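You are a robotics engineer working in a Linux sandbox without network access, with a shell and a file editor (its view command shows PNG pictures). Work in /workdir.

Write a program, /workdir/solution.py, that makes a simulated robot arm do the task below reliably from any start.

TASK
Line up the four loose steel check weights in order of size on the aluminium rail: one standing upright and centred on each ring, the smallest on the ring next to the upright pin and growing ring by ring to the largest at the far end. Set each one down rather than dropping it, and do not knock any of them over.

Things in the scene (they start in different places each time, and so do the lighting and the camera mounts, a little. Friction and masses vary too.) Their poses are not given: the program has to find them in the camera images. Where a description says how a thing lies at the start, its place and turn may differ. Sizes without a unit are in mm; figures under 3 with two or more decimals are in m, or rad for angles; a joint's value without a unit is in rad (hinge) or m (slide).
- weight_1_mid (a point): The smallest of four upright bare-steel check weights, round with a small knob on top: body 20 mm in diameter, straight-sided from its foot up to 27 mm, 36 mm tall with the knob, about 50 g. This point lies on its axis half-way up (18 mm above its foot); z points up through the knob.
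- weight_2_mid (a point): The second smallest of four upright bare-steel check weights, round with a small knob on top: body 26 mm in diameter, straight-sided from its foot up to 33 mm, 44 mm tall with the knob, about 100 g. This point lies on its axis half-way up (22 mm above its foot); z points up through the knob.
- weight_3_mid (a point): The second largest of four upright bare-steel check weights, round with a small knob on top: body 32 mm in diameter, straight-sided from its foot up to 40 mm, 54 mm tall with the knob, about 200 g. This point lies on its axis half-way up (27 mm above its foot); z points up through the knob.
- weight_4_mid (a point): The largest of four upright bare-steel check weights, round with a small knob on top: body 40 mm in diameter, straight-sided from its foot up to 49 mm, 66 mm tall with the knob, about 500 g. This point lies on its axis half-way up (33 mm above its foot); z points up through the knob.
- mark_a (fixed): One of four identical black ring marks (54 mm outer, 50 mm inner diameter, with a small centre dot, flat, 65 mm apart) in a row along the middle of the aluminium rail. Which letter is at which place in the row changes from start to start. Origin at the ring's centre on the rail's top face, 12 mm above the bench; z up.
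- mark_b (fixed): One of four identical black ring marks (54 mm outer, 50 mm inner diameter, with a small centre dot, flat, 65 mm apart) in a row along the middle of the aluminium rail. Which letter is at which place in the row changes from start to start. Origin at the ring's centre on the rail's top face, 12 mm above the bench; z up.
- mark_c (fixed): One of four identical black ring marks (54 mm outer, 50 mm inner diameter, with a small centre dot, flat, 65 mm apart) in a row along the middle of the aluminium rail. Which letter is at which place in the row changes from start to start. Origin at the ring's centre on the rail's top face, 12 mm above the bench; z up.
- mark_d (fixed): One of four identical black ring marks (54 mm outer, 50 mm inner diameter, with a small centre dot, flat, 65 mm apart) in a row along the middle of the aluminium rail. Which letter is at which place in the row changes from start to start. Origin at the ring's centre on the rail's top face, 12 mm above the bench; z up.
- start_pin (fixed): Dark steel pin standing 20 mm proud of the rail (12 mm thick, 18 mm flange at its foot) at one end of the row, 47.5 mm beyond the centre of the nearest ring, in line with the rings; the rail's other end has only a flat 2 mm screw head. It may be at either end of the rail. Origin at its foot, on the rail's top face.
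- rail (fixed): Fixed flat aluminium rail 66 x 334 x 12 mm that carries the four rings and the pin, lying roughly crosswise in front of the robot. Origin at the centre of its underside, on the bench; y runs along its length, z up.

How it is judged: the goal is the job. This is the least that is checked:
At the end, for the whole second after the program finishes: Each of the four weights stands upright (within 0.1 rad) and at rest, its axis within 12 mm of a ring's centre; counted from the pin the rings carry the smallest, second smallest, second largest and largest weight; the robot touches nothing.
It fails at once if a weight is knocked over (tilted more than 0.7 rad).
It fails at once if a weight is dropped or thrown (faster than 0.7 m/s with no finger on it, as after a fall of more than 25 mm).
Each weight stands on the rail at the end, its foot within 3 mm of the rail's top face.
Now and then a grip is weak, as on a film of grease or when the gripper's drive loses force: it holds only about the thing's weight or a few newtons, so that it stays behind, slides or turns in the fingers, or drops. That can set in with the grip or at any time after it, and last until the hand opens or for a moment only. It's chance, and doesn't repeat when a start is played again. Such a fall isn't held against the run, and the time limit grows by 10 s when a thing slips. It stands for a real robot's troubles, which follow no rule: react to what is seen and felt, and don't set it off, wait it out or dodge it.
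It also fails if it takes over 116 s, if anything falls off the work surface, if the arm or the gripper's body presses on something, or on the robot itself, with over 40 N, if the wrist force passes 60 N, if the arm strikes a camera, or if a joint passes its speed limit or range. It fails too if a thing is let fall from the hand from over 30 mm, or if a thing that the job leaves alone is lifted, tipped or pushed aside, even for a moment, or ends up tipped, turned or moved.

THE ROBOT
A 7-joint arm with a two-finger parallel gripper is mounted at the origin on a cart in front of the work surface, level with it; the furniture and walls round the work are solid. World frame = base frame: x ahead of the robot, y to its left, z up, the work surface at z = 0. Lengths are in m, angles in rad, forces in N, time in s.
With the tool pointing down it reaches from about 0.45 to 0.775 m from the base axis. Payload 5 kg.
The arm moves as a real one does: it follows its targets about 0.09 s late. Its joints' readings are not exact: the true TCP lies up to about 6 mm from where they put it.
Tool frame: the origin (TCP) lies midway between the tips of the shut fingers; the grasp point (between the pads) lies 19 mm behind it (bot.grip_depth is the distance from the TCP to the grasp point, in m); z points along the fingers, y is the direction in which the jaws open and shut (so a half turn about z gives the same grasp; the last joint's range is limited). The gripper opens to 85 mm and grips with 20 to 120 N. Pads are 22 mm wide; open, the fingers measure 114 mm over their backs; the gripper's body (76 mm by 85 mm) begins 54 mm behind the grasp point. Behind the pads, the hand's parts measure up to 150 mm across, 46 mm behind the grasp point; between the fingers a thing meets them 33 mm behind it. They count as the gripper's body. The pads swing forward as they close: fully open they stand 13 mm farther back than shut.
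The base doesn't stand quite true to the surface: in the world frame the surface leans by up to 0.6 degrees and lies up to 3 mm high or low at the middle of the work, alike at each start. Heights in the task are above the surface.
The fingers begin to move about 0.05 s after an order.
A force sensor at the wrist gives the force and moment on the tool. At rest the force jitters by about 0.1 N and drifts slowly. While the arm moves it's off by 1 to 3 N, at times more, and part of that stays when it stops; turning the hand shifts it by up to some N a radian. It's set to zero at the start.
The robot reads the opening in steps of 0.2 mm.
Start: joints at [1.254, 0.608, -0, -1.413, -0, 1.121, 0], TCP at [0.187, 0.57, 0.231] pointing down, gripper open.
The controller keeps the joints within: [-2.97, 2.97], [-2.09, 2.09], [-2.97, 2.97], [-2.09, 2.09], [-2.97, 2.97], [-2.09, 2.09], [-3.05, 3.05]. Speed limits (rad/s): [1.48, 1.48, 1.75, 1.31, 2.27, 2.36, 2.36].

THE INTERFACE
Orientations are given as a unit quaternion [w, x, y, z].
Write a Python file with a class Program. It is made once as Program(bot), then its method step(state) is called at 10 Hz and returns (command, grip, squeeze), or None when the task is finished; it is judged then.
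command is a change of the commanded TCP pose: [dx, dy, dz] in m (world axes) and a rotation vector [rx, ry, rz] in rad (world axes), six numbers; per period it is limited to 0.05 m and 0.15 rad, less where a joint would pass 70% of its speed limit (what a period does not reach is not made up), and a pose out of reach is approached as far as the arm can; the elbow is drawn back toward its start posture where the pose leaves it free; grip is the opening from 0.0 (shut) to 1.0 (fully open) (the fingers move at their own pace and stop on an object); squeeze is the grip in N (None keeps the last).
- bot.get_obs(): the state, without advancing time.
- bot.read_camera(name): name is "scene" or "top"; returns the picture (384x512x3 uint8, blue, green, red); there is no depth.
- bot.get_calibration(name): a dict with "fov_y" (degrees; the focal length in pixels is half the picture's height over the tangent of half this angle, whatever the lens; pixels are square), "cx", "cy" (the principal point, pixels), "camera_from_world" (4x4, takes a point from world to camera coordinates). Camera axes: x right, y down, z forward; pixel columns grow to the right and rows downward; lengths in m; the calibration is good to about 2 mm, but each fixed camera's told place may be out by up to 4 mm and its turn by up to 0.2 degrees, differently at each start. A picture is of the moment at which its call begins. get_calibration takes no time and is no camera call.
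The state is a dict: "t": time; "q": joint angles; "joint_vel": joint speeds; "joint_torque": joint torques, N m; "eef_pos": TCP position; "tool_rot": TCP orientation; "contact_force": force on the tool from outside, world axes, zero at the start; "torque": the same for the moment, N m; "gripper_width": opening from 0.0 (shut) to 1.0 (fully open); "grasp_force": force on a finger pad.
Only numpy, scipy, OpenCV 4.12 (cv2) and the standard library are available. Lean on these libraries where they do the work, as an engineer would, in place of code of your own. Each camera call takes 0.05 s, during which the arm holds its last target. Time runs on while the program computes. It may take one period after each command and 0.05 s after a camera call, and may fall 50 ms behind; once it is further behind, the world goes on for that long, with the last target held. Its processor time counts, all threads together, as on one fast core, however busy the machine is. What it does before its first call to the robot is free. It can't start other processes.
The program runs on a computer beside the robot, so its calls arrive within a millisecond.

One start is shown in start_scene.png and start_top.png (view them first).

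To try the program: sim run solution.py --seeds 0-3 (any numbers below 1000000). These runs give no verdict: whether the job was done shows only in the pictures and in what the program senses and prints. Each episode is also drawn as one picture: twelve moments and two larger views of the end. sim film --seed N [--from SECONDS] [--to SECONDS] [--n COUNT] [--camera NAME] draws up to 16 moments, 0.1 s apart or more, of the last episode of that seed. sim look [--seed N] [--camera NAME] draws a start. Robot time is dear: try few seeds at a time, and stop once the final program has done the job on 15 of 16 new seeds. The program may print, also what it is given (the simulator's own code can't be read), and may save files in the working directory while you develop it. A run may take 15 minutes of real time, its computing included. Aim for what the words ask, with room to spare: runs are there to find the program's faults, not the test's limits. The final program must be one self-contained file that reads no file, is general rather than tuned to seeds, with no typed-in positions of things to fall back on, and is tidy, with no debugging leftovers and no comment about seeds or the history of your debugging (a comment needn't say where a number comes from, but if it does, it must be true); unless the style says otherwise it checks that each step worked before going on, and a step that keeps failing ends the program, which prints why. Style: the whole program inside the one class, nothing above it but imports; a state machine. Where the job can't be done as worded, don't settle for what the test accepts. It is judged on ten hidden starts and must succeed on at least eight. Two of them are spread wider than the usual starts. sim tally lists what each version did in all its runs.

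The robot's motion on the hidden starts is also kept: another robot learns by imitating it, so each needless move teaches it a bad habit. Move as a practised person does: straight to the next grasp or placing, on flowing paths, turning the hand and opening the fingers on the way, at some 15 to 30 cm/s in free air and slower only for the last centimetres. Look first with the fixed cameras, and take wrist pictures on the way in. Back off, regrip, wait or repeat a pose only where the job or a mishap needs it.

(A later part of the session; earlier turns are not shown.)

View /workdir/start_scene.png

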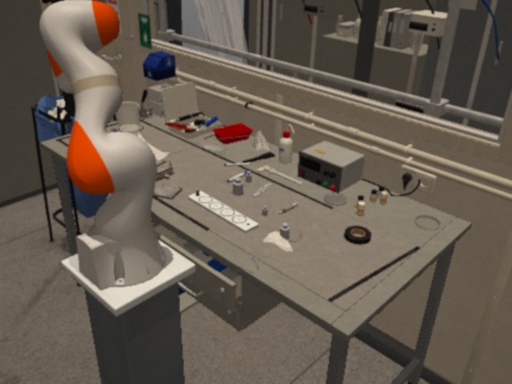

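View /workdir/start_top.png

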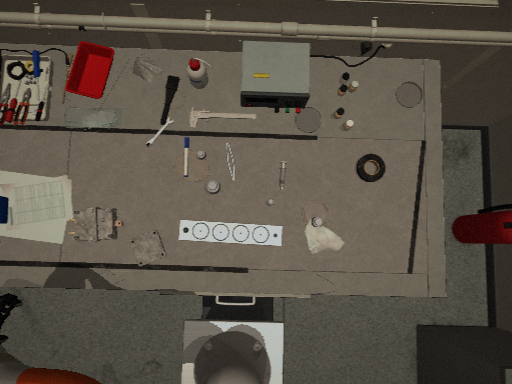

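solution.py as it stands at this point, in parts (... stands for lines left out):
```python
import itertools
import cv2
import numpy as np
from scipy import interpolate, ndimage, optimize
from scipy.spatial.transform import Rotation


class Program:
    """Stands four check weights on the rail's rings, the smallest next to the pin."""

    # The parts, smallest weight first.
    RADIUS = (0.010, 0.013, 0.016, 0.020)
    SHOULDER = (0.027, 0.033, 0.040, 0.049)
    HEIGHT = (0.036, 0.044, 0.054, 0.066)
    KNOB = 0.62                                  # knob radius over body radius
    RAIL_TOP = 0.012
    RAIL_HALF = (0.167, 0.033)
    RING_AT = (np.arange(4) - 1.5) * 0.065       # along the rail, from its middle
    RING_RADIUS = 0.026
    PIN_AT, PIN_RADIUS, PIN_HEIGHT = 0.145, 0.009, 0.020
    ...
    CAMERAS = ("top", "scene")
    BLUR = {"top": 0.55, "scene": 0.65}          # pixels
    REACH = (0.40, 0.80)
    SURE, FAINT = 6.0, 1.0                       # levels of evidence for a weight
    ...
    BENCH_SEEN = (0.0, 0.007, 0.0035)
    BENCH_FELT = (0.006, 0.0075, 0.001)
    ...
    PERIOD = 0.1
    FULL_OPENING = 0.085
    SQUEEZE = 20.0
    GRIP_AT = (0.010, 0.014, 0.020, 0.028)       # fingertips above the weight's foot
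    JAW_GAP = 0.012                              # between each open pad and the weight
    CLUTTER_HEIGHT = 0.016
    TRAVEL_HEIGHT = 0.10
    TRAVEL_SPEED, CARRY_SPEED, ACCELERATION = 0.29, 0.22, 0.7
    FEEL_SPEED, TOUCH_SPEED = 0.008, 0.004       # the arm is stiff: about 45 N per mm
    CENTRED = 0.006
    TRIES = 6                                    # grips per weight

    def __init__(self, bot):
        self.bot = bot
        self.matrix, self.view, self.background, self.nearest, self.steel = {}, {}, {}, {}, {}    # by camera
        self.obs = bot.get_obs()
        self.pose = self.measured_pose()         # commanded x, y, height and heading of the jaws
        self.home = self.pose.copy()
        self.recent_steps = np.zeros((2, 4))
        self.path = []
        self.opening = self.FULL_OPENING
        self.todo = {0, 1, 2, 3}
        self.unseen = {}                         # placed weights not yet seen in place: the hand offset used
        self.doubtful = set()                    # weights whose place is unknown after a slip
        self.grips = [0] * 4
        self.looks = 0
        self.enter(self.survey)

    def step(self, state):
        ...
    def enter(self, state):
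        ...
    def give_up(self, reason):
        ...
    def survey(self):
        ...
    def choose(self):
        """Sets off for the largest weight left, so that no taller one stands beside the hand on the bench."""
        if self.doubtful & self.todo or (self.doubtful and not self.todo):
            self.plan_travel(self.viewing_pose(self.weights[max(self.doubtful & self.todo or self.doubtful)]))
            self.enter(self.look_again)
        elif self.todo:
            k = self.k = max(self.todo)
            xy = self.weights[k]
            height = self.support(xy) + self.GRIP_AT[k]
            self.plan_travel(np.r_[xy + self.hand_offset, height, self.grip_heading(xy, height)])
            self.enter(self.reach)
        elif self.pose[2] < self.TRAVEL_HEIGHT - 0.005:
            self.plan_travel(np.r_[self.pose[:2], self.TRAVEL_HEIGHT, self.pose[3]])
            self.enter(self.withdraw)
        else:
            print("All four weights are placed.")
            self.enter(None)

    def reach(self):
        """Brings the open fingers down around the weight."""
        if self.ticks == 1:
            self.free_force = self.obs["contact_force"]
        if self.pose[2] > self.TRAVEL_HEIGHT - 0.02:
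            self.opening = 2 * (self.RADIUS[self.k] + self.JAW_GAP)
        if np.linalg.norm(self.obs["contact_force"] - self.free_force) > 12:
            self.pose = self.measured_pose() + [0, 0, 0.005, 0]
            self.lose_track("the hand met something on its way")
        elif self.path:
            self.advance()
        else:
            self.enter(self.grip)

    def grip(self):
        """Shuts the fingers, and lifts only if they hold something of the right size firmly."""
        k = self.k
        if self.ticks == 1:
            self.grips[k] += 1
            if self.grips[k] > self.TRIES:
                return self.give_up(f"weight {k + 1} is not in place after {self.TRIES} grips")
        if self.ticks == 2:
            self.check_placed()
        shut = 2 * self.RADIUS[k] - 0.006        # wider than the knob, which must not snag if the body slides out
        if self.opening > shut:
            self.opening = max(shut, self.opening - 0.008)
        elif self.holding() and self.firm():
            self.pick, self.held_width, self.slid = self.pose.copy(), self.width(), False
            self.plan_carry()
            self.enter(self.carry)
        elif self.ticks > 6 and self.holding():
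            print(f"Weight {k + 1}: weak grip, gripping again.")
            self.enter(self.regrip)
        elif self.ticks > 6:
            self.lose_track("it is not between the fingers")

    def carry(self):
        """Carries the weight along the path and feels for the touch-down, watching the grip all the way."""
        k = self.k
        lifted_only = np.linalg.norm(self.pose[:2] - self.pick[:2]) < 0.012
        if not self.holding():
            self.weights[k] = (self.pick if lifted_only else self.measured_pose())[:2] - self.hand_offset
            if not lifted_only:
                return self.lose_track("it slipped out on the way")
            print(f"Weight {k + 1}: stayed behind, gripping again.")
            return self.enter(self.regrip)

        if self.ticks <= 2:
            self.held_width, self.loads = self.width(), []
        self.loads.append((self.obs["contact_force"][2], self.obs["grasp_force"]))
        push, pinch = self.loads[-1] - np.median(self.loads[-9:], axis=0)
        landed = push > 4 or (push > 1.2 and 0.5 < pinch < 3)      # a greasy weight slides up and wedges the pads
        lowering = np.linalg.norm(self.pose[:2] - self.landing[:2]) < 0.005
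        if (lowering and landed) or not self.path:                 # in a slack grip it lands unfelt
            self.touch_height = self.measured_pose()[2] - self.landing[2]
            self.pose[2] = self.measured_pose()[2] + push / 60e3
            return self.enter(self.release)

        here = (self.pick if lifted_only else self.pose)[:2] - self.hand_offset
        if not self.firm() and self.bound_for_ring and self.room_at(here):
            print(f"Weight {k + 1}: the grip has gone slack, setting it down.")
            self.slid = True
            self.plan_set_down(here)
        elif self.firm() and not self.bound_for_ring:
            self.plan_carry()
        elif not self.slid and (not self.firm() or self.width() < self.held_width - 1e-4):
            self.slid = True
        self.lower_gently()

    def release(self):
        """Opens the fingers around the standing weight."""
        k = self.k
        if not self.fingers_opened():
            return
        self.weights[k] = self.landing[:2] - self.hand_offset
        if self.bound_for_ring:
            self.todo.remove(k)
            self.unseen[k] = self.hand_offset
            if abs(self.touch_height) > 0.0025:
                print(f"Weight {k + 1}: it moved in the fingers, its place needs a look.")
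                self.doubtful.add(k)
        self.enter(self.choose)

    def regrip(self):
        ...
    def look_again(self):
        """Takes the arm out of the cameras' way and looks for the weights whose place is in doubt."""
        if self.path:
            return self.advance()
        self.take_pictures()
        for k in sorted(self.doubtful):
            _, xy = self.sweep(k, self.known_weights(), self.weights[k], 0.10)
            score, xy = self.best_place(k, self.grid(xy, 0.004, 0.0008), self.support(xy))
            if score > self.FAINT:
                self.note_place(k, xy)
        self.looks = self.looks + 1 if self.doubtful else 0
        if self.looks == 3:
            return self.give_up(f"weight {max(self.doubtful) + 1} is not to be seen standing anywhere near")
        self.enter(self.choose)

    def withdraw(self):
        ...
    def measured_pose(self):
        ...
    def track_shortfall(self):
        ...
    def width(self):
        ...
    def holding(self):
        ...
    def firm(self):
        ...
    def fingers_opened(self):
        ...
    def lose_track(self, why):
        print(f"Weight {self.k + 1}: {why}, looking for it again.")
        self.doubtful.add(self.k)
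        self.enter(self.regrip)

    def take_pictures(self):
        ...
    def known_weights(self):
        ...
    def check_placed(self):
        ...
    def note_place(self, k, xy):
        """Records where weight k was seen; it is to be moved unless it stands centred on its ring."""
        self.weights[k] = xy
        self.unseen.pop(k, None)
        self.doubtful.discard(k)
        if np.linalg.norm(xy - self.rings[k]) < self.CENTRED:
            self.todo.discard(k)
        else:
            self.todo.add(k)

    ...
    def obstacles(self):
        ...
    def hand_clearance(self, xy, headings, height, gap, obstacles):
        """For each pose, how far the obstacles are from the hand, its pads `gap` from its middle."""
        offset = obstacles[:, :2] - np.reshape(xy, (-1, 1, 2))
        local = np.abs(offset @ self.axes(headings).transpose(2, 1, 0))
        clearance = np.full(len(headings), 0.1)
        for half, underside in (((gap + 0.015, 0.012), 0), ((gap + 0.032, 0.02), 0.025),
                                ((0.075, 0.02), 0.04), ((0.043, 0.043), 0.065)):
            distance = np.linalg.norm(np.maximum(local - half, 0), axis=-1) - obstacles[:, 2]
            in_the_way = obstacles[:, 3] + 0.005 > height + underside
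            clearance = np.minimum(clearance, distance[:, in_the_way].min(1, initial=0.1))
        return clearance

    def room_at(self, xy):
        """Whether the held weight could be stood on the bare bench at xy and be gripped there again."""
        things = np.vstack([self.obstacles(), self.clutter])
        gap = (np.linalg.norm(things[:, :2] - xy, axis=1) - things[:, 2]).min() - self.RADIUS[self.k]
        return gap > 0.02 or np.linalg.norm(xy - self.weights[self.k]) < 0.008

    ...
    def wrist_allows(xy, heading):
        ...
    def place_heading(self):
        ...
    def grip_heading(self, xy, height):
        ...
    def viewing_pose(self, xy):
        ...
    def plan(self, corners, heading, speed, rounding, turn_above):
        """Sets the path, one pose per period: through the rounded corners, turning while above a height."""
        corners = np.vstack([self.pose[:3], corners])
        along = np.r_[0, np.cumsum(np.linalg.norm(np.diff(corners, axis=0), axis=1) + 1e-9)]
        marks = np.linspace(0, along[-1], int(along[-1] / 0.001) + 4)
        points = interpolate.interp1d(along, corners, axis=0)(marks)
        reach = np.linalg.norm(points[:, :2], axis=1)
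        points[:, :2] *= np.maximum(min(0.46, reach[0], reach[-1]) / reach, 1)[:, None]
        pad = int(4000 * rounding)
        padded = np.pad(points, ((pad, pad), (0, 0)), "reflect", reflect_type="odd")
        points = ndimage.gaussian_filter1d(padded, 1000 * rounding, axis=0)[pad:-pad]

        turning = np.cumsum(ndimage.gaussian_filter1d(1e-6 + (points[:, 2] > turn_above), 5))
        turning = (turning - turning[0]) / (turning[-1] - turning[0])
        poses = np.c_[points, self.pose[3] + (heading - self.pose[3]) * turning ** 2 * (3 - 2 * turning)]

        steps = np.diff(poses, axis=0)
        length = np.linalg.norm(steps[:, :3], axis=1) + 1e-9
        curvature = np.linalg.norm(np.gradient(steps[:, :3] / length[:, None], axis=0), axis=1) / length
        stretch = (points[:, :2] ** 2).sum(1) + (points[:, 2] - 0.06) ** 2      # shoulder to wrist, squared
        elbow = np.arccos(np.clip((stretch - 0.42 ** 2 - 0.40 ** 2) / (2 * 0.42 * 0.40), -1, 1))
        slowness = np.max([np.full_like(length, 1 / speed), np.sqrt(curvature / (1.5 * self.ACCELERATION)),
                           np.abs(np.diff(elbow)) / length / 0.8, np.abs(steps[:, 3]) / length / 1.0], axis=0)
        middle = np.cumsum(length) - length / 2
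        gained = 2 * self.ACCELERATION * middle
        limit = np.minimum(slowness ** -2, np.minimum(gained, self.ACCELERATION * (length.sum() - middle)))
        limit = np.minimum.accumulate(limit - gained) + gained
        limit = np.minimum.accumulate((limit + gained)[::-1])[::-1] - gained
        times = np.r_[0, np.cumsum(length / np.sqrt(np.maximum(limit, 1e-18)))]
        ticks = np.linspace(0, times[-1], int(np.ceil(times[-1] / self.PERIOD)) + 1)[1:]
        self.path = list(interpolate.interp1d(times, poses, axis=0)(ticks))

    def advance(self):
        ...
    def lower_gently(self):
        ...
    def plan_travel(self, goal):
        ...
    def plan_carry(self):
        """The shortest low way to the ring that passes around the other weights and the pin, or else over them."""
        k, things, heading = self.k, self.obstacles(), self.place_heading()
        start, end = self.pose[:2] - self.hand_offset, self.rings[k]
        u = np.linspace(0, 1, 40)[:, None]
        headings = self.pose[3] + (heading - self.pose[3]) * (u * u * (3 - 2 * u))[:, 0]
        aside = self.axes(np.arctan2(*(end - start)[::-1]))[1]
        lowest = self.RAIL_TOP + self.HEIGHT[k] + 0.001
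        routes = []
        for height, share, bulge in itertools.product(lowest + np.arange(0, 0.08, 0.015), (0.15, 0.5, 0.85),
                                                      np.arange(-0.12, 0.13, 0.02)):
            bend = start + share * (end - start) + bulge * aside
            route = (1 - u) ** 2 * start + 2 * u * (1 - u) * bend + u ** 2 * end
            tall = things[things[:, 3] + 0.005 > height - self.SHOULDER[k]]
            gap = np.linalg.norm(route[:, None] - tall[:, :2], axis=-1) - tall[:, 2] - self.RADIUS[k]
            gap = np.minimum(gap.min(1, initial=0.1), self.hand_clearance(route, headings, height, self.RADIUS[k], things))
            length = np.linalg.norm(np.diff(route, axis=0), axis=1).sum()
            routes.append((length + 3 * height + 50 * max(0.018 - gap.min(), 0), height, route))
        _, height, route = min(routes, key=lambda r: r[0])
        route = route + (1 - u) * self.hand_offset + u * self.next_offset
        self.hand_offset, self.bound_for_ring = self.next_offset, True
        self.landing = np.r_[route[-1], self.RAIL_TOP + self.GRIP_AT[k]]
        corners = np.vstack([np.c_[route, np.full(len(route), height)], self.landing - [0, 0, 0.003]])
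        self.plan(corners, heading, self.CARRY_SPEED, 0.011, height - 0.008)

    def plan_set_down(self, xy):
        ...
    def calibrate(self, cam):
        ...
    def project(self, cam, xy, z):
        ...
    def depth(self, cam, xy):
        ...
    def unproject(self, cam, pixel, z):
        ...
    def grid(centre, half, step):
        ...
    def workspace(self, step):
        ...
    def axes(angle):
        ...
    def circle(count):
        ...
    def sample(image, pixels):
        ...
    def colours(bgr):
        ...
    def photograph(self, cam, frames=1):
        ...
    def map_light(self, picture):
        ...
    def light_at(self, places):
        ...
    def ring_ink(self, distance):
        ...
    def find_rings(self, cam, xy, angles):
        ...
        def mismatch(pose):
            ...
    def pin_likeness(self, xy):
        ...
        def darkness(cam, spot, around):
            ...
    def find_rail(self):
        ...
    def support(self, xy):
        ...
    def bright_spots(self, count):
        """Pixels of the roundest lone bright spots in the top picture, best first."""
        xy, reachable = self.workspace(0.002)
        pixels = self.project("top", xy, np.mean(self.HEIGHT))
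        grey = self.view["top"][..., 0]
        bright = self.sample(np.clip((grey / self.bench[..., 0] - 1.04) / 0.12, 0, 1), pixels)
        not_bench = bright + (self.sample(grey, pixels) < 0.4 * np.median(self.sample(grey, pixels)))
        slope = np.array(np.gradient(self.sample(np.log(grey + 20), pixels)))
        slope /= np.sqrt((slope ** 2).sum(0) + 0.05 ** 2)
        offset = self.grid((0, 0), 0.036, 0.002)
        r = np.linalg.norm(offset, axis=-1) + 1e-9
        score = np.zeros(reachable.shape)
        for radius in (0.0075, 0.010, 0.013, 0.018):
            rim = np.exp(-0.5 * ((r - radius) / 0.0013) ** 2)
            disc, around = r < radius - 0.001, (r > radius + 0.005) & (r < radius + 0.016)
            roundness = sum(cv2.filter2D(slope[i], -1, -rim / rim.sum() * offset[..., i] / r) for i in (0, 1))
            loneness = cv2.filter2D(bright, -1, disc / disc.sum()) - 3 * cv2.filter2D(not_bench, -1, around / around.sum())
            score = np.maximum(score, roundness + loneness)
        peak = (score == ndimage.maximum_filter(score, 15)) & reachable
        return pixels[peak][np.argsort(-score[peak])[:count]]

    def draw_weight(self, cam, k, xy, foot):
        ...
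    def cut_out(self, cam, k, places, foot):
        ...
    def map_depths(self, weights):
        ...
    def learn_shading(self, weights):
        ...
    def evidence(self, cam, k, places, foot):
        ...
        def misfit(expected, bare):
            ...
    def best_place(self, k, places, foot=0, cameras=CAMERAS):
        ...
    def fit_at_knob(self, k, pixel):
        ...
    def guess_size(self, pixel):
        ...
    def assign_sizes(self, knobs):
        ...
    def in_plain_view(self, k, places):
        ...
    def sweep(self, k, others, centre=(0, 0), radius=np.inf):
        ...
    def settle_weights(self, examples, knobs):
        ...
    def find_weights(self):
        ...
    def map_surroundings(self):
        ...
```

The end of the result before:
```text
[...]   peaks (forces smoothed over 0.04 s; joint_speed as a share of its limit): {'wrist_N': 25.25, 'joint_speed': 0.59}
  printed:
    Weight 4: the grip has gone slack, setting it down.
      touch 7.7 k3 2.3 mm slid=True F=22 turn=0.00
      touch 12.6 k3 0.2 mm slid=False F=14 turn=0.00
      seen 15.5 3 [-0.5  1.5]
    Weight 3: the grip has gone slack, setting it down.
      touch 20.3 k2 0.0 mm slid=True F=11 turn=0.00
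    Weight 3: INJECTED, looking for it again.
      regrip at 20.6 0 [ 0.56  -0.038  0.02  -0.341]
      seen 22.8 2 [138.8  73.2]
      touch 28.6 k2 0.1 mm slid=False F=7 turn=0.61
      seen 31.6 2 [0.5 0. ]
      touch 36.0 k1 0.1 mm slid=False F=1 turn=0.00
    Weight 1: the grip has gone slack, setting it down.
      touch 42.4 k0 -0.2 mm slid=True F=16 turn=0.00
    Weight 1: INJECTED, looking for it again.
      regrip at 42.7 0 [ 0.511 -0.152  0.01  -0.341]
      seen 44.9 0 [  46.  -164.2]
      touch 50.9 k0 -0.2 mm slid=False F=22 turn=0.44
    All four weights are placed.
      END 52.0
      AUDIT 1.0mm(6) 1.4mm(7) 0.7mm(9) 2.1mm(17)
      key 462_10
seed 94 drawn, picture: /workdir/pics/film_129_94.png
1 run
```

```bash
cd /workdir; python3 - <<'E'
s=open('solution.py').read()
def rep(a,b):
    global s
    assert s.count(a)==1,a
    s=s.replace(a,b)
rep('''    """Stands four check weights on the rail's rings, the smallest next to the pin."""
''','''    """Stands four check weights on the rail's rings, the smallest next to the pin.

    A state machine: survey, then choose -> reach -> grip -> carry -> release for each weight, then withdraw.
    A failed step leads through regrip, and through look_again if the weight's place is in doubt, back to choose.
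    """
''')
rep("""        if self.doubtful & self.todo or (self.doubtful and not self.todo):
            self.plan_travel(self.viewing_pose(self.weights[max(self.doubtful & self.todo or self.doubtful)]))
""","""        sought = self.doubtful & self.todo if self.todo else self.doubtful
        if sought:
            self.k = max(sought)
            self.plan_travel(self.viewing_pose(self.weights[self.k]))
""")
rep("""            xy = self.weights[k]
            height =""","""            self.tries[k] += 1
            if self.tries[k] > self.TRIES:
                return self.give_up(f"weight {k + 1} is not in place after {self.TRIES} tries")
            xy = self.weights[k]
            height =""")
rep("""        if self.ticks == 1:
            self.grips[k] += 1
            if self.grips[k] > self.TRIES:
                return self.give_up(f"weight {k + 1} is not in place after {self.TRIES} grips")
""","")
rep("self.grips = [0] * 4","self.tries = [0] * 4")
rep("# grips per weight","# per weight")
rep("self.pose = self.measured_pose() + [0, 0, 0.005, 0]","self.pose[:3] = self.measured_pose()[:3] + [0, 0, 0.005]")
rep("self.todo.remove(k)","self.todo.discard(k)")
rep("self.looks + 1 if self.doubtful else 0","self.looks + 1 if self.k in self.doubtful else 0")
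rep("{max(self.doubtful) + 1}","{self.k + 1}")
rep("""        things = np.vstack([self.obstacles(), self.clutter])
        gap = (np.linalg.norm(things[:, :2] - xy, axis=1) - things[:, 2]).min() - self.RADIUS[self.k]
        return gap > 0.02 or np.linalg.norm(xy - self.weights[self.k]) < 0.008
""","""        k, things = self.k, np.vstack([self.obstacles(), self.clutter])
        for_weight = (np.linalg.norm(things[:, :2] - xy, axis=1) - things[:, 2]).min() - self.RADIUS[k]
        for_hand = self.hand_clearance(xy, self.pose[3:], self.GRIP_AT[k], self.RADIUS[k] + self.JAW_GAP, things)[0]
        return for_weight > 0.015 and for_hand > 0.006
""")
rep("and self.room_at(here):","and (lifted_only or self.room_at(here)):")
rep("""            self.slid = True
            self.plan_set_down(here)""","""            self.plan_set_down(here)""")
rep("""        elif not self.slid and (not self.firm() or self.width() < self.held_width - 1e-4):
            self.slid = True
""","")
rep("""        here = (self.pick""","""        self.slid |= not self.firm() or self.width() < self.held_width - 1e-4
        here = (self.pick""")
rep("self.pick, self.held_width, self.slid = self.pose.copy(), self.width(), False","self.pick, self.slid = self.pose.copy(), False")
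rep("""        self.todo = {0, 1, 2, 3}
""","""        self.k = None                            # the weight being dealt with
        self.todo = {0, 1, 2, 3}
        self.hand_offset = np.zeros(2)           # from a place as seen to the command that takes the hand there
        self.next_offset = np.zeros(2)           # its newest estimate, taken over during the next carry
""")
rep("""            loneness = cv2.filter2D(bright, -1, disc / disc.sum()) - 3 * cv2.filter2D(not_bench, -1, around / around.sum())
            score = np.maximum(score, roundness + loneness)""","""            crowding = cv2.filter2D(not_bench, -1, around / around.sum())
            score = np.maximum(score, roundness + cv2.filter2D(bright, -1, disc / disc.sum()) - 3 * crowding)""")
rep("""            gap = np.minimum(gap.min(1, initial=0.1), self.hand_clearance(route, headings, height, self.RADIUS[k], things))
""","""            gap = gap.min(initial=self.hand_clearance(route, headings, height, self.RADIUS[k], things).min())
""")
rep("0.018 - gap.min()","0.018 - gap")
rep("""        grey = self.view["top"][..., 0]
        bright = self.sample(np.clip((grey / self.bench[..., 0] - 1.04) / 0.12, 0, 1), pixels)
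        not_bench = bright + (self.sample(grey, pixels) < 0.4 * np.median(self.sample(grey, pixels)))
        slope = np.array(np.gradient(self.sample(np.log(grey + 20), pixels)))
""","""        grey, bench = (self.sample(image, pixels)[..., 0] for image in (self.view["top"], self.bench))
        bright = np.clip((grey / bench - 1.04) / 0.12, 0, 1)
        not_bench = bright + (grey < 0.4 * np.median(grey))
        slope = np.array(np.gradient(np.log(grey + 20)))
""")
rep("""        for half, underside in (((gap + 0.015, 0.012), 0), ((gap + 0.032, 0.02), 0.025),
                                ((0.075, 0.02), 0.04), ((0.043, 0.043), 0.065)):
""","""        for half, underside in (((gap + 0.015, 0.012), 0),         # fingertips
                                ((gap + 0.032, 0.02), 0.025),      # finger links
                                ((0.075, 0.02), 0.04),             # knuckles
                                ((0.043, 0.043), 0.065)):          # body
""")
rep("""* (3 - 2 * turning)]

        steps = np.diff(poses, axis=0)
""","""* (3 - 2 * turning)]
        self.path = self.pace(poses, speed)

    def pace(self, poses, speed):
        \"\"\"Resamples closely spaced poses in time, easing off for the ends, for bends, the elbow and the wrist.\"\"\"
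        steps = np.diff(poses, axis=0)
""")
rep("(points[:, :2] ** 2).sum(1) + (points[:, 2] - 0.06) ** 2 ","(poses[:, :2] ** 2).sum(1) + (poses[:, 2] - 0.06) ** 2 ")
open('solution.py','w').write(s)
E
OMP_NUM_THREADS=1 python3 -W error -u t7.py | grep -e time -e FAIL -e 'diff [3-9]' -e 'diff [0-9][0-9]'; awk 'length>120' solution.py; wc -l solution.py; sed -n 1,290p solution.py
```

```text
12 time 1.327326552
42 time 1.3086559509999995
27 time 1.232489063000001
62 time 1.2986937110000003
73 time 1.314409574999999
75 time 1.2428691679999986
0 FAIL None False
1 FAIL None False
2 FAIL None False
3 FAIL None False
4 FAIL None False
5 FAIL None False
6 FAIL None False
7 FAIL None False
8 FAIL None False
9 FAIL None False
10 FAIL None False
11 FAIL None False
12 FAIL None False
13 FAIL None False
14 FAIL None False
15 FAIL None False
16 FAIL None False
17 FAIL None False
18 FAIL None False
19 FAIL None False
20 FAIL None False
21 FAIL None False
22 FAIL None False
23 FAIL None False
24 FAIL None False
25 FAIL None False
26 FAIL None False
27 FAIL None False
28 FAIL None False
29 FAIL None False
30 FAIL None False
31 FAIL None False
32 FAIL None False
33 FAIL None False
34 FAIL None False
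35 FAIL None False
36 FAIL None False
37 FAIL None False
38 FAIL None False
39 FAIL None False
40 FAIL None False
41 FAIL None False
42 FAIL None False
43 FAIL None False
44 FAIL None False
45 FAIL None False
46 FAIL None False
47 FAIL None False
48 FAIL None False
49 FAIL None False
50 FAIL None False
51 FAIL None False
52 FAIL None False
53 FAIL None False
54 FAIL None False
55 FAIL None False
56 FAIL None False
57 FAIL None False
58 FAIL None False
59 FAIL None False
60 FAIL None False
61 FAIL None False
62 FAIL None False
63 FAIL None False
64 FAIL None False
65 FAIL None False
66 FAIL None False
67 FAIL None False
68 FAIL None False
69 FAIL None False
70 FAIL None False
71 FAIL None False
72 FAIL None False
73 FAIL None False
74 FAIL None False
75 FAIL None False
76 FAIL None False
77 FAIL None False
78 FAIL None False
79 FAIL None False
80 FAIL None False
81 FAIL None False
82 FAIL None False
83 FAIL None False
84 FAIL None False
85 FAIL None False
86 FAIL None False
87 FAIL None False
88 FAIL None False
89 FAIL None False
90 FAIL None True
91 FAIL None False
92 FAIL None False
93 FAIL None False
94 FAIL None True
95 FAIL None False
        spots = xy[(self.sample(things, self.project("top", xy, self.CLUTTER_HEIGHT / 2)) > 0.5) | (self.support(xy) > 0)]
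791 solution.py
import itertools

import cv2
import numpy as np
from scipy import interpolate, ndimage, optimize
from scipy.spatial.transform import Rotation


class Program:
    """Stands four check weights on the rail's rings, the smallest next to the pin.

    A state machine: survey, then choose -> reach -> grip -> carry -> release for each weight, then withdraw.
    A failed step leads through regrip, and through look_again if the weight's place is in doubt, back to choose.
    """

    # The parts, smallest weight first.
    RADIUS = (0.010, 0.013, 0.016, 0.020)
    SHOULDER = (0.027, 0.033, 0.040, 0.049)
    HEIGHT = (0.036, 0.044, 0.054, 0.066)
    KNOB = 0.62                                  # knob radius over body radius
    RAIL_TOP = 0.012
    RAIL_HALF = (0.167, 0.033)
    RING_AT = (np.arange(4) - 1.5) * 0.065       # along the rail, from its middle
    RING_RADIUS = 0.026
    PIN_AT, PIN_RADIUS, PIN_HEIGHT = 0.145, 0.009, 0.020

    # Vision.
    CAMERAS = ("top", "scene")
    BLUR = {"top": 0.55, "scene": 0.65}          # pixels
    REACH = (0.40, 0.80)
    SURE, FAINT = 6.0, 1.0                       # levels of evidence for a weight

    # The bench's height as a * x + b * y + c, measured with the cameras and, by touch, with the arm.
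    # All other heights in the program are counted from the bench.
    BENCH_SEEN = (0.0, 0.007, 0.0035)
    BENCH_FELT = (0.006, 0.0075, 0.001)

    # Handling.
    PERIOD = 0.1
    FULL_OPENING = 0.085
    SQUEEZE = 20.0
    GRIP_AT = (0.010, 0.014, 0.020, 0.028)       # fingertips above the weight's foot
    JAW_GAP = 0.012                              # between each open pad and the weight
    CLUTTER_HEIGHT = 0.016
    TRAVEL_HEIGHT = 0.10
    TRAVEL_SPEED, CARRY_SPEED, ACCELERATION = 0.29, 0.22, 0.7
    FEEL_SPEED, TOUCH_SPEED = 0.008, 0.004       # the arm is stiff: about 45 N per mm
    CENTRED = 0.006
    TRIES = 6                                    # per weight

    def __init__(self, bot):
        self.bot = bot
        self.matrix, self.view, self.background, self.nearest, self.steel = {}, {}, {}, {}, {}    # by camera
        self.obs = bot.get_obs()
        self.pose = self.measured_pose()         # commanded x, y, height and heading of the jaws
        self.home = self.pose.copy()
        self.recent_steps = np.zeros((2, 4))
        self.path = []
        self.opening = self.FULL_OPENING
        self.k = None                            # the weight being dealt with
        self.todo = {0, 1, 2, 3}
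        self.hand_offset = np.zeros(2)           # from a place as seen to the command that takes the hand there
        self.next_offset = np.zeros(2)           # its newest estimate, taken over during the next carry
        self.unseen = {}                         # placed weights not yet seen in place: the hand offset used
        self.doubtful = set()                    # weights whose place is unknown after a slip
        self.tries = [0] * 4
        self.looks = 0
        self.enter(self.survey)

    def step(self, state):
        if abs(state["t"] - self.obs["t"] - self.PERIOD) > 0.02:
            self.recent_steps[:] = np.nan
        self.obs = state
        self.track_shortfall()
        before = self.pose.copy()
        while self.state is not None:            # a state that hands over without moving loses no period
            current = self.state
            self.ticks += 1
            current()
            if self.state == current or np.any(self.pose != before):
                break
        if self.state is None:
            return None
        dx, dy, dz, turn = change = self.pose - before
        self.recent_steps = np.array([change, self.recent_steps[0]])
        dz += np.dot(self.BENCH_FELT[:2], (dx, dy))
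        return [dx, dy, dz, 0.0, 0.0, turn], self.opening / self.FULL_OPENING, self.SQUEEZE

    def enter(self, state):
        self.state, self.ticks = state, 0

    def give_up(self, reason):
        print("Stopped:", reason)
        self.enter(None)

    # ------------------------------------------------------------------ states

    def survey(self):
        """Finds the rail, the weights and the clutter before the arm comes into view."""
        for cam in self.CAMERAS:
            self.calibrate(cam)
            picture = self.photograph(cam, frames=2)
            self.background[cam] = self.colours(cv2.medianBlur(picture, 25))
            if cam == "top":
                self.map_light(picture)
        missing = "the rail" if not self.find_rail() else "all four weights" if not self.find_weights() else None
        if missing is None:
            self.map_surroundings()
            self.enter(self.choose)
        elif self.ticks == 4:
            self.give_up(f"cannot find {missing}")

    def choose(self):
        """Sets off for the largest weight left, so that no taller one stands beside the hand on the bench."""
        sought = self.doubtful & self.todo if self.todo else self.doubtful
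        if sought:
            self.k = max(sought)
            self.plan_travel(self.viewing_pose(self.weights[self.k]))
            self.enter(self.look_again)
        elif self.todo:
            k = self.k = max(self.todo)
            self.tries[k] += 1
            if self.tries[k] > self.TRIES:
                return self.give_up(f"weight {k + 1} is not in place after {self.TRIES} tries")
            xy = self.weights[k]
            height = self.support(xy) + self.GRIP_AT[k]
            self.plan_travel(np.r_[xy + self.hand_offset, height, self.grip_heading(xy, height)])
            self.enter(self.reach)
        elif self.pose[2] < self.TRAVEL_HEIGHT - 0.005:
            self.plan_travel(np.r_[self.pose[:2], self.TRAVEL_HEIGHT, self.pose[3]])
            self.enter(self.withdraw)
        else:
            print("All four weights are placed.")
            self.enter(None)

    def reach(self):
        """Brings the open fingers down around the weight."""
        if self.ticks == 1:
            self.free_force = self.obs["contact_force"]
        if self.pose[2] > self.TRAVEL_HEIGHT - 0.02:
            self.opening = 2 * (self.RADIUS[self.k] + self.JAW_GAP)
        if np.linalg.norm(self.obs["contact_force"] - self.free_force) > 12:
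            self.pose[:3] = self.measured_pose()[:3] + [0, 0, 0.005]
            self.lose_track("the hand met something on its way")
        elif self.path:
            self.advance()
        else:
            self.enter(self.grip)

    def grip(self):
        """Shuts the fingers, and lifts only if they hold something of the right size firmly."""
        k = self.k
        if self.ticks == 2:
            self.check_placed()
        shut = 2 * self.RADIUS[k] - 0.006        # wider than the knob, which must not snag if the body slides out
        if self.opening > shut:
            self.opening = max(shut, self.opening - 0.008)
        elif self.holding() and self.firm():
            self.pick, self.slid = self.pose.copy(), False
            self.plan_carry()
            self.enter(self.carry)
        elif self.ticks > 6 and self.holding():
            print(f"Weight {k + 1}: weak grip, gripping again.")
            self.enter(self.regrip)
        elif self.ticks > 6:
            self.lose_track("it is not between the fingers")

    def carry(self):
        """Carries the weight along the path and feels for the touch-down, watching the grip all the way."""
        k = self.k
        lifted_only = np.linalg.norm(self.pose[:2] - self.pick[:2]) < 0.012
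        if not self.holding():
            self.weights[k] = (self.pick if lifted_only else self.measured_pose())[:2] - self.hand_offset
            if not lifted_only:
                return self.lose_track("it slipped out on the way")
            print(f"Weight {k + 1}: stayed behind, gripping again.")
            return self.enter(self.regrip)

        if self.ticks <= 2:
            self.held_width, self.loads = self.width(), []
        self.loads.append((self.obs["contact_force"][2], self.obs["grasp_force"]))
        push, pinch = self.loads[-1] - np.median(self.loads[-9:], axis=0)
        landed = push > 4 or (push > 1.2 and 0.5 < pinch < 3)      # a greasy weight slides up and wedges the pads
        lowering = np.linalg.norm(self.pose[:2] - self.landing[:2]) < 0.005
        if (lowering and landed) or not self.path:                 # in a slack grip it lands unfelt
            self.touch_height = self.measured_pose()[2] - self.landing[2]
            self.pose[2] = self.measured_pose()[2] + push / 60e3
            return self.enter(self.release)

        self.slid |= not self.firm() or self.width() < self.held_width - 1e-4
        here = (self.pick if lifted_only else self.pose)[:2] - self.hand_offset
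        if not self.firm() and self.bound_for_ring and (lifted_only or self.room_at(here)):
            print(f"Weight {k + 1}: the grip has gone slack, setting it down.")
            self.plan_set_down(here)
        elif self.firm() and not self.bound_for_ring:
            self.plan_carry()
        self.lower_gently()

    def release(self):
        """Opens the fingers around the standing weight."""
        k = self.k
        if not self.fingers_opened():
            return
        self.weights[k] = self.landing[:2] - self.hand_offset
        if self.bound_for_ring:
            self.todo.discard(k)
            self.unseen[k] = self.hand_offset
            if abs(self.touch_height) > 0.0025:
                print(f"Weight {k + 1}: it moved in the fingers, its place needs a look.")
                self.doubtful.add(k)
        self.enter(self.choose)

    def regrip(self):
        """Opens the fingers for another try."""
        if self.fingers_opened():
            self.enter(self.choose)

    def look_again(self):
        """Takes the arm out of the cameras' way and looks for the weights whose place is in doubt."""
        if self.path:
            return self.advance()
        self.take_pictures()
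        for k in sorted(self.doubtful):
            _, xy = self.sweep(k, self.known_weights(), self.weights[k], 0.10)
            score, xy = self.best_place(k, self.grid(xy, 0.004, 0.0008), self.support(xy))
            if score > self.FAINT:
                self.note_place(k, xy)
        self.looks = self.looks + 1 if self.k in self.doubtful else 0
        if self.looks == 3:
            return self.give_up(f"weight {self.k + 1} is not to be seen standing anywhere near")
        self.enter(self.choose)

    def withdraw(self):
        """Lifts the hand clear of the finished row."""
        if self.path:
            return self.advance()
        self.check_placed()
        self.enter(self.choose)

    # ------------------------------------------------------------------ checks

    def measured_pose(self):
        x, y, z = self.obs["eef_pos"]
        jaw = Rotation.from_quat(np.roll(self.obs["tool_rot"], -1)).apply([0, 1, 0])
        return np.array([x, y, z - np.dot(self.BENCH_FELT, (x, y, 1)), np.arctan2(jaw[1], jaw[0])])

    def track_shortfall(self):
        """The controller drops what a period cannot reach; this keeps the commanded pose true to it."""
        miss = self.measured_pose() - (self.pose - [0.72, 0.06] @ self.recent_steps)
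        miss[3] = (miss[3] + np.pi) % (2 * np.pi) - np.pi
        if np.linalg.norm(miss[:3]) > 0.002 or abs(miss[3]) > 0.03:
            self.pose = self.pose + miss

    def width(self):
        return self.obs["gripper_width"] * self.FULL_OPENING

    def holding(self):
        return -0.003 < self.width() - 2 * self.RADIUS[self.k] < 0.002

    def firm(self):
        return self.obs["grasp_force"] > 0.6 * self.SQUEEZE

    def fingers_opened(self):
        if self.ticks == 1:
            self.opening = min(max(2 * self.RADIUS[self.k], self.width()) + 2 * self.JAW_GAP, self.FULL_OPENING)
        if self.width() > self.opening - self.JAW_GAP:
            return True
        if self.ticks > 30:
            self.give_up("the fingers do not open")
        return False

    def lose_track(self, why):
        print(f"Weight {self.k + 1}: {why}, looking for it again.")
        self.doubtful.add(self.k)
        self.enter(self.regrip)

    def take_pictures(self):
        for cam in self.CAMERAS:
            self.photograph(cam)
        self.map_depths(self.known_weights())

    def known_weights(self):
        return [(k, xy) for k, xy in enumerate(self.weights) if k not in self.doubtful]

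    def check_placed(self):
        """Measures the placed weights that the arm neither hides nor shades, and learns the hand's offset."""
        if not self.unseen:
            return
        self.take_pictures()
        for k, offset in list(self.unseen.items()):
Exception ignored in: <_io.FileIO name='data/s0.pkl' mode='rb' closefd=True>
Traceback (most recent call last):
  File "/workdir/t7.py", line 5, in run
Exception ignored in: <_io.FileIO name='data/s18.pkl' mode='rb' closefd=True>
Traceback (most recent call last):
  File "/workdir/t7.py", line 5, in run
Exception ignored in: <_io.FileIO name='data/s6.pkl' mode='rb' closefd=True>
Traceback (most recent call last):
  File "/workdir/t7.py", line 5, in run
    out=[];im=cv2.resize(pickle.load(open(f'data/s{s}.pkl','rb'))['top'][0],None,fx=1.5,fy=1.5)
ResourceWarning: unclosed file <_io.BufferedReader name='data/s0.pkl'>
Exception ignored in: <_io.FileIO name='data/s12.pkl' mode='rb' closefd=True>
Traceback (most recent call last):
  File "/workdir/t7.py", line 5, in run
    out=[];im=cv2.resize(pickle.load(open(f'data/s{s}.pkl','rb'))['top'][0],None,fx=1.5,fy=1.5)
ResourceWarning: unclosed file <_io.BufferedReader name='data/s6.pkl'>
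    out=[];im=cv2.resize(pickle.load(open(f'data/s{s}.pkl','rb'))['top'][0],None,fx=1.5,fy=1.5)
ResourceWarning: unclosed file <_io.BufferedReader name='data/s18.pkl'>
    out=[];im=cv2.resize(pickle.load(open(f'data/s{s}.pkl','rb'))['top'][0],None,fx=1.5,fy=1.5)
ResourceWarning: unclosed file <_io.BufferedReader name='data/s12.pkl'>
Exception ignored in: <_io.FileIO name='data/s6.pkl' mode='rb' closefd=True>
Traceback (most recent call last):
  File "/workdir/t7.py", line 7, in run
    d=pickle.load(open(f'data/s{s}.pkl','rb'));v=M.Program(Bot(d));ms=v.map_surroundings;fp=[]
ResourceWarning: unclosed file <_io.BufferedReader name='data/s6.pkl'>
Exception ignored in: <_io.FileIO name='data/s0.pkl' mode='rb' closefd=True>
Traceback (most recent call last):
  File "/workdir/t7.py", line 7, in run
Exception ignored in: <_io.FileIO name='data/s18.pkl' mode='rb' closefd=True>
Traceback (most recent call last):
  File "/workdir/t7.py", line 7, in run
    d=pickle.load(open(f'data/s{s}.pkl','rb'));v=M.Program(Bot(d));ms=v.map_surroundings;fp=[]
ResourceWarning: unclosed file <_io.BufferedReader name='data/s0.pkl'>
    d=pickle.load(open(f'data/s{s}.pkl','rb'));v=M.Program(Bot(d));ms=v.map_surroundings;fp=[]
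ResourceWarning: unclosed file <_io.BufferedReader name='data/s18.pkl'>
Exception ignored in: <_io.FileIO name='data/s12.pkl' mode='rb' closefd=True>
Traceback (most recent call last):
  File "/workdir/t7.py", line 7, in run
    d=pickle.load(open(f'data/s{s}.pkl','rb'));v=M.Program(Bot(d));ms=v.map_surroundings;fp=[]
ResourceWarning: unclosed file <_io.BufferedReader name='data/s12.pkl'>
Exception ignored in: <_io.FileIO name='data/s18.pkl' mode='rb' closefd=True>
Traceback (most recent call last):
  File "/workdir/t7.py", line 7, in run
    d=pickle.load(open(f'data/s{s}.pkl','rb'));v=M.Program(Bot(d));ms=v.map_surroundings;fp=[]
ResourceWarning: unclosed file <_io.BufferedReader name='data/s18.pkl'>
Exception ignored in: <_io.FileIO name='data/s6.pkl' mode='rb' closefd=True>
Traceback (most recent call last):
  File "/workdir/t7.py", line 7, in run
    d=pickle.load(open(f'data/s{s}.pkl','rb'));v=M.Program(Bot(d));ms=v.map_surroundings;fp=[]
ResourceWarning: unclosed file <_io.BufferedReader name='data/s6.pkl'>
Exception ignored in: <_io.FileIO name='data/s0.pkl' mode='rb' closefd=True>
Traceback (most recent call last):
  File "/workdir/t7.py", line 7, in run
    d=pickle.load(open(f'data/s{s}.pkl','rb'));v=M.Program(Bot(d));ms=v.map_surroundings;fp=[]
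ResourceWarning: unclosed file <_io.BufferedReader name='data/s0.pkl'>
Exception ignored in: <_io.FileIO name='data/s19.pkl' mode='rb' closefd=True>
Traceback (most recent call last):
  File "/workdir/t7.py", line 5, in run
    out=[];im=cv2.resize(pickle.load(open(f'data/s{s}.pkl','rb'))['top'][0],None,fx=1.5,fy=1.5)
ResourceWarning: unclosed file <_io.BufferedReader name='data/s19.pkl'>
Exception ignored in: <_io.FileIO name='data/s19.pkl' mode='rb' closefd=True>
Traceback (most recent call last):
  File "/workdir/t7.py", line 7, in run
    d=pickle.load(open(f'data/s{s}.pkl','rb'));v=M.Program(Bot(d));ms=v.map_surroundings;fp=[]
ResourceWarning: unclosed file <_io.BufferedReader name='data/s19.pkl'>
Exception ignored in: <_io.FileIO name='data/s7.pkl' mode='rb' closefd=True>
Traceback (most recent call last):
  File "/workdir/t7.py", line 5, in run
    out=[];im=cv2.resize(pickle.load(open(f'data/s{s}.pkl','rb'))['top'][0],None,fx=1.5,fy=1.5)
ResourceWarning: unclosed file <_io.BufferedReader name='data/s7.pkl'>
Exception ignored in: <_io.FileIO name='data/s7.pkl' mode='rb' closefd=True>
Traceback (most recent call last):
  File "/workdir/t7.py", line 7, in run
    d=pickle.load(open(f'data/s{s}.pkl','rb'));v=M.Program(Bot(d));ms=v.map_surroundings;fp=[]
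ResourceWarning: unclosed file <_io.BufferedReader name='data/s7.pkl'>
Exception ignored in: <_io.FileIO name='data/s1.pkl' mode='rb' closefd=True>
Traceback (most recent call last):
  File "/workdir/t7.py", line 5, in run
    out=[];im=cv2.resize(pickle.load(open(f'data/s{s}.pkl','rb'))['top'][0],None,fx=1.5,fy=1.5)
ResourceWarning: unclosed file <_io.BufferedReader name='data/s1.pkl'>
Exception ignored in: <_io.FileIO name='data/s1.pkl' mode='rb' closefd=True>
Traceback (most recent call last):
  File "/workdir/t7.py", line 7, in run
    d=pickle.load(open(f'data/s{s}.pkl','rb'));v=M.Program(Bot(d));ms=v.map_surroundings;fp=[]
ResourceWarning: unclosed file <_io.BufferedReader name='data/s1.pkl'>
Exception ignored in: <_io.FileIO name='data/s12.pkl' mode='rb' closefd=True>
Traceback (most recent call last):
  File "/workdir/t7.py", line 7, in run
    d=pickle.load(open(f'data/s{s}.pkl','rb'));v=M.Program(Bot(d));ms=v.map_surroundings;fp=[]
ResourceWarning: unclosed file <_io.BufferedReader name='data/s12.pkl'>
Exception ignored in: <_io.FileIO name='data/s19.pkl' mode='rb' closefd=True>
Traceback (most recent call last):
  File "/workdir/t7.py", line 7, in run
    d=pickle.load(open(f'data/s{s}.pkl','rb'));v=M.Program(Bot(d));ms=v.map_surroundings;fp=[]
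ResourceWarning: unclosed file <_io.BufferedReader name='data/s19.pkl'>
Exception ignored in: <_io.FileIO name='data/s7.pkl' mode='rb' closefd=True>
Traceback (most recent call last):
  File "/workdir/t7.py", line 7, in run
    d=pickle.load(open(f'data/s{s}.pkl','rb'));v=M.Program(Bot(d));ms=v.map_surroundings;fp=[]
ResourceWarning: unclosed file <_io.BufferedReader name='data/s7.pkl'>
Exception ignored in: <_io.FileIO name='data/s1.pkl' mode='rb' closefd=True>
Traceback (most recent call last):
  File "/workdir/t7.py", line 7, in run
    d=pickle.load(open(f'data/s{s}.pkl','rb'));v=M.Program(Bot(d));ms=v.map_surroundings;fp=[]
ResourceWarning: unclosed file <_io.BufferedReader name='data/s1.pkl'>
Exception ignored in: <_io.FileIO name='data/s2.pkl' mode='rb' closefd=True>
Traceback (most recent call last):
  File "/workdir/t7.py", line 5, in run
    out=[];im=cv2.resize(pickle.load(open(f'data/s{s}.pkl','rb'))['top'][0],None,fx=1.5,fy=1.5)
ResourceWarning: unclosed file <_io.BufferedReader name='data/s2.pkl'>
Exception ignored in: <_io.FileIO name='data/s2.pkl' mode='rb' closefd=True>
Traceback (most recent call last):
  File "/workdir/t7.py", line 7, in run
    d=pickle.load(open(f'data/s{s}.pkl','rb'));v=M.Program(Bot(d));ms=v.map_surroundings;fp=[]
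ResourceWarning: unclosed file <_io.BufferedReader name='data/s2.pkl'>
Exception ignored in: <_io.FileIO name='data/s13.pkl' mode='rb' closefd=True>
Traceback (most recent call last):
  File "/workdir/t7.py", line 5, in run
    out=[];im=cv2.resize(pickle.load(open(f'data/s{s}.pkl','rb'))['top'][0],None,fx=1.5,fy=1.5)
ResourceWarning: unclosed file <_io.BufferedReader name='data/s13.pkl'>
< truncated lines 121-1329 >
...s{s}.pkl','rb'));v=M.Program(Bot(d));ms=v.map_surroundings;fp=[]
ResourceWarning: unclosed file <_io.BufferedReader name='data/s91.pkl'>
Exception ignored in: <_io.FileIO name='data/s76.pkl' mode='rb' closefd=True>
Traceback (most recent call last):
  File "/workdir/t7.py", line 5, in run
    out=[];im=cv2.resize(pickle.load(open(f'data/s{s}.pkl','rb'))['top'][0],None,fx=1.5,fy=1.5)
ResourceWarning: unclosed file <_io.BufferedReader name='data/s76.pkl'>
Exception ignored in: <_io.FileIO name='data/s76.pkl' mode='rb' closefd=True>
Traceback (most recent call last):
  File "/workdir/t7.py", line 7, in run
    d=pickle.load(open(f'data/s{s}.pkl','rb'));v=M.Program(Bot(d));ms=v.map_surroundings;fp=[]
ResourceWarning: unclosed file <_io.BufferedReader name='data/s76.pkl'>
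Exception ignored in: <_io.FileIO name='data/s88.pkl' mode='rb' closefd=True>
Traceback (most recent call last):
  File "/workdir/t7.py", line 7, in run
    d=pickle.load(open(f'data/s{s}.pkl','rb'));v=M.Program(Bot(d));ms=v.map_surroundings;fp=[]
ResourceWarning: unclosed file <_io.BufferedReader name='data/s88.pkl'>
Exception ignored in: <_io.FileIO name='data/s92.pkl' mode='rb' closefd=True>
Traceback (most recent call last):
  File "/workdir/t7.py", line 5, in run
    out=[];im=cv2.resize(pickle.load(open(f'data/s{s}.pkl','rb'))['top'][0],None,fx=1.5,fy=1.5)
ResourceWarning: unclosed file <_io.BufferedReader name='data/s92.pkl'>
Exception ignored in: <_io.FileIO name='data/s92.pkl' mode='rb' closefd=True>
Traceback (most recent call last):
  File "/workdir/t7.py", line 7, in run
    d=pickle.load(open(f'data/s{s}.pkl','rb'));v=M.Program(Bot(d));ms=v.map_surroundings;fp=[]
ResourceWarning: unclosed file <_io.BufferedReader name='data/s92.pkl'>
Exception ignored in: <_io.FileIO name='data/s76.pkl' mode='rb' closefd=True>
Traceback (most recent call last):
  File "/workdir/t7.py", line 7, in run
    d=pickle.load(open(f'data/s{s}.pkl','rb'));v=M.Program(Bot(d));ms=v.map_surroundings;fp=[]
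ResourceWarning: unclosed file <_io.BufferedReader name='data/s76.pkl'>
Exception ignored in: <_io.FileIO name='data/s89.pkl' mode='rb' closefd=True>
Traceback (most recent call last):
  File "/workdir/t7.py", line 5, in run
    out=[];im=cv2.resize(pickle.load(open(f'data/s{s}.pkl','rb'))['top'][0],None,fx=1.5,fy=1.5)
ResourceWarning: unclosed file <_io.BufferedReader name='data/s89.pkl'>
Exception ignored in: <_io.FileIO name='data/s89.pkl' mode='rb' closefd=True>
Traceback (most recent call last):
  File "/workdir/t7.py", line 7, in run
    d=pickle.load(open(f'data/s{s}.pkl','rb'));v=M.Program(Bot(d));ms=v.map_surroundings;fp=[]
ResourceWarning: unclosed file <_io.BufferedReader name='data/s89.pkl'>
Exception ignored in: <_io.FileIO name='data/s77.pkl' mode='rb' closefd=True>
Traceback (most recent call last):
  File "/workdir/t7.py", line 5, in run
    out=[];im=cv2.resize(pickle.load(open(f'data/s{s}.pkl','rb'))['top'][0],None,fx=1.5,fy=1.5)
ResourceWarning: unclosed file <_io.BufferedReader name='data/s77.pkl'>
Exception ignored in: <_io.FileIO name='data/s77.pkl' mode='rb' closefd=True>
Traceback (most recent call last):
  File "/workdir/t7.py", line 7, in run
    d=pickle.load(open(f'data/s{s}.pkl','rb'));v=M.Program(Bot(d));ms=v.map_surroundings;fp=[]
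ResourceWarning: unclosed file <_io.BufferedReader name='data/s77.pkl'>
Exception ignored in: <_io.FileIO name='data/s92.pkl' mode='rb' closefd=True>
Traceback (most recent call last):
  File "/workdir/t7.py", line 7, in run
    d=pickle.load(open(f'data/s{s}.pkl','rb'));v=M.Program(Bot(d));ms=v.map_surroundings;fp=[]
ResourceWarning: unclosed file <_io.BufferedReader name='data/s92.pkl'>
Exception ignored in: <_io.FileIO name='data/s89.pkl' mode='rb' closefd=True>
Traceback (most recent call last):
  File "/workdir/t7.py", line 7, in run
    d=pickle.load(open(f'data/s{s}.pkl','rb'));v=M.Program(Bot(d));ms=v.map_surroundings;fp=[]
ResourceWarning: unclosed file <_io.BufferedReader name='data/s89.pkl'>
Exception ignored in: <_io.FileIO name='data/s93.pkl' mode='rb' closefd=True>
Traceback (most recent call last):
  File "/workdir/t7.py", line 5, in run
    out=[];im=cv2.resize(pickle.load(open(f'data/s{s}.pkl','rb'))['top'][0],None,fx=1.5,fy=1.5)
ResourceWarning: unclosed file <_io.BufferedReader name='data/s93.pkl'>
Exception ignored in: <_io.FileIO name='data/s93.pkl' mode='rb' closefd=True>
Traceback (most recent call last):
  File "/workdir/t7.py", line 7, in run
    d=pickle.load(open(f'data/s{s}.pkl','rb'));v=M.Program(Bot(d));ms=v.map_surroundings;fp=[]
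ResourceWarning: unclosed file <_io.BufferedReader name='data/s93.pkl'>
Exception ignored in: <_io.FileIO name='data/s77.pkl' mode='rb' closefd=True>
Traceback (most recent call last):
  File "/workdir/t7.py", line 7, in run
    d=pickle.load(open(f'data/s{s}.pkl','rb'));v=M.Program(Bot(d));ms=v.map_surroundings;fp=[]
ResourceWarning: unclosed file <_io.BufferedReader name='data/s77.pkl'>
Exception ignored in: <_io.FileIO name='data/s93.pkl' mode='rb' closefd=True>
Traceback (most recent call last):
  File "/workdir/t7.py", line 7, in run
    d=pickle.load(open(f'data/s{s}.pkl','rb'));v=M.Program(Bot(d));ms=v.map_surroundings;fp=[]
ResourceWarning: unclosed file <_io.BufferedReader name='data/s93.pkl'>
Exception ignored in: <_io.FileIO name='data/s94.pkl' mode='rb' closefd=True>
Traceback (most recent call last):
  File "/workdir/t7.py", line 5, in run
    out=[];im=cv2.resize(pickle.load(open(f'data/s{s}.pkl','rb'))['top'][0],None,fx=1.5,fy=1.5)
ResourceWarning: unclosed file <_io.BufferedReader name='data/s94.pkl'>
Exception ignored in: <_io.FileIO name='data/s94.pkl' mode='rb' closefd=True>
Traceback (most recent call last):
  File "/workdir/t7.py", line 7, in run
    d=pickle.load(open(f'data/s{s}.pkl','rb'));v=M.Program(Bot(d));ms=v.map_surroundings;fp=[]
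ResourceWarning: unclosed file <_io.BufferedReader name='data/s94.pkl'>
Exception ignored in: <_io.FileIO name='data/s94.pkl' mode='rb' closefd=True>
Traceback (most recent call last):
  File "/workdir/t7.py", line 7, in run
    d=pickle.load(open(f'data/s{s}.pkl','rb'));v=M.Program(Bot(d));ms=v.map_surroundings;fp=[]
ResourceWarning: unclosed file <_io.BufferedReader name='data/s94.pkl'>
Exception ignored in: <_io.FileIO name='data/s95.pkl' mode='rb' closefd=True>
Traceback (most recent call last):
  File "/workdir/t7.py", line 5, in run
    out=[];im=cv2.resize(pickle.load(open(f'data/s{s}.pkl','rb'))['top'][0],None,fx=1.5,fy=1.5)
ResourceWarning: unclosed file <_io.BufferedReader name='data/s95.pkl'>
Exception ignored in: <_io.FileIO name='data/s95.pkl' mode='rb' closefd=True>
Traceback (most recent call last):
  File "/workdir/t7.py", line 7, in run
    d=pickle.load(open(f'data/s{s}.pkl','rb'));v=M.Program(Bot(d));ms=v.map_surroundings;fp=[]
ResourceWarning: unclosed file <_io.BufferedReader name='data/s95.pkl'>
Exception ignored in: <_io.FileIO name='data/s95.pkl' mode='rb' closefd=True>
Traceback (most recent call last):
  File "/workdir/t7.py", line 7, in run
    d=pickle.load(open(f'data/s{s}.pkl','rb'));v=M.Program(Bot(d));ms=v.map_surroundings;fp=[]
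ResourceWarning: unclosed file <_io.BufferedReader name='data/s95.pkl'>
Exception ignored in: <function Pool.__del__ at 0x7f0d677f45e0>
Traceback (most recent call last):
ResourceWarning: unclosed running multiprocessing pool <multiprocessing.pool.Pool state=RUN pool_size=4>
```

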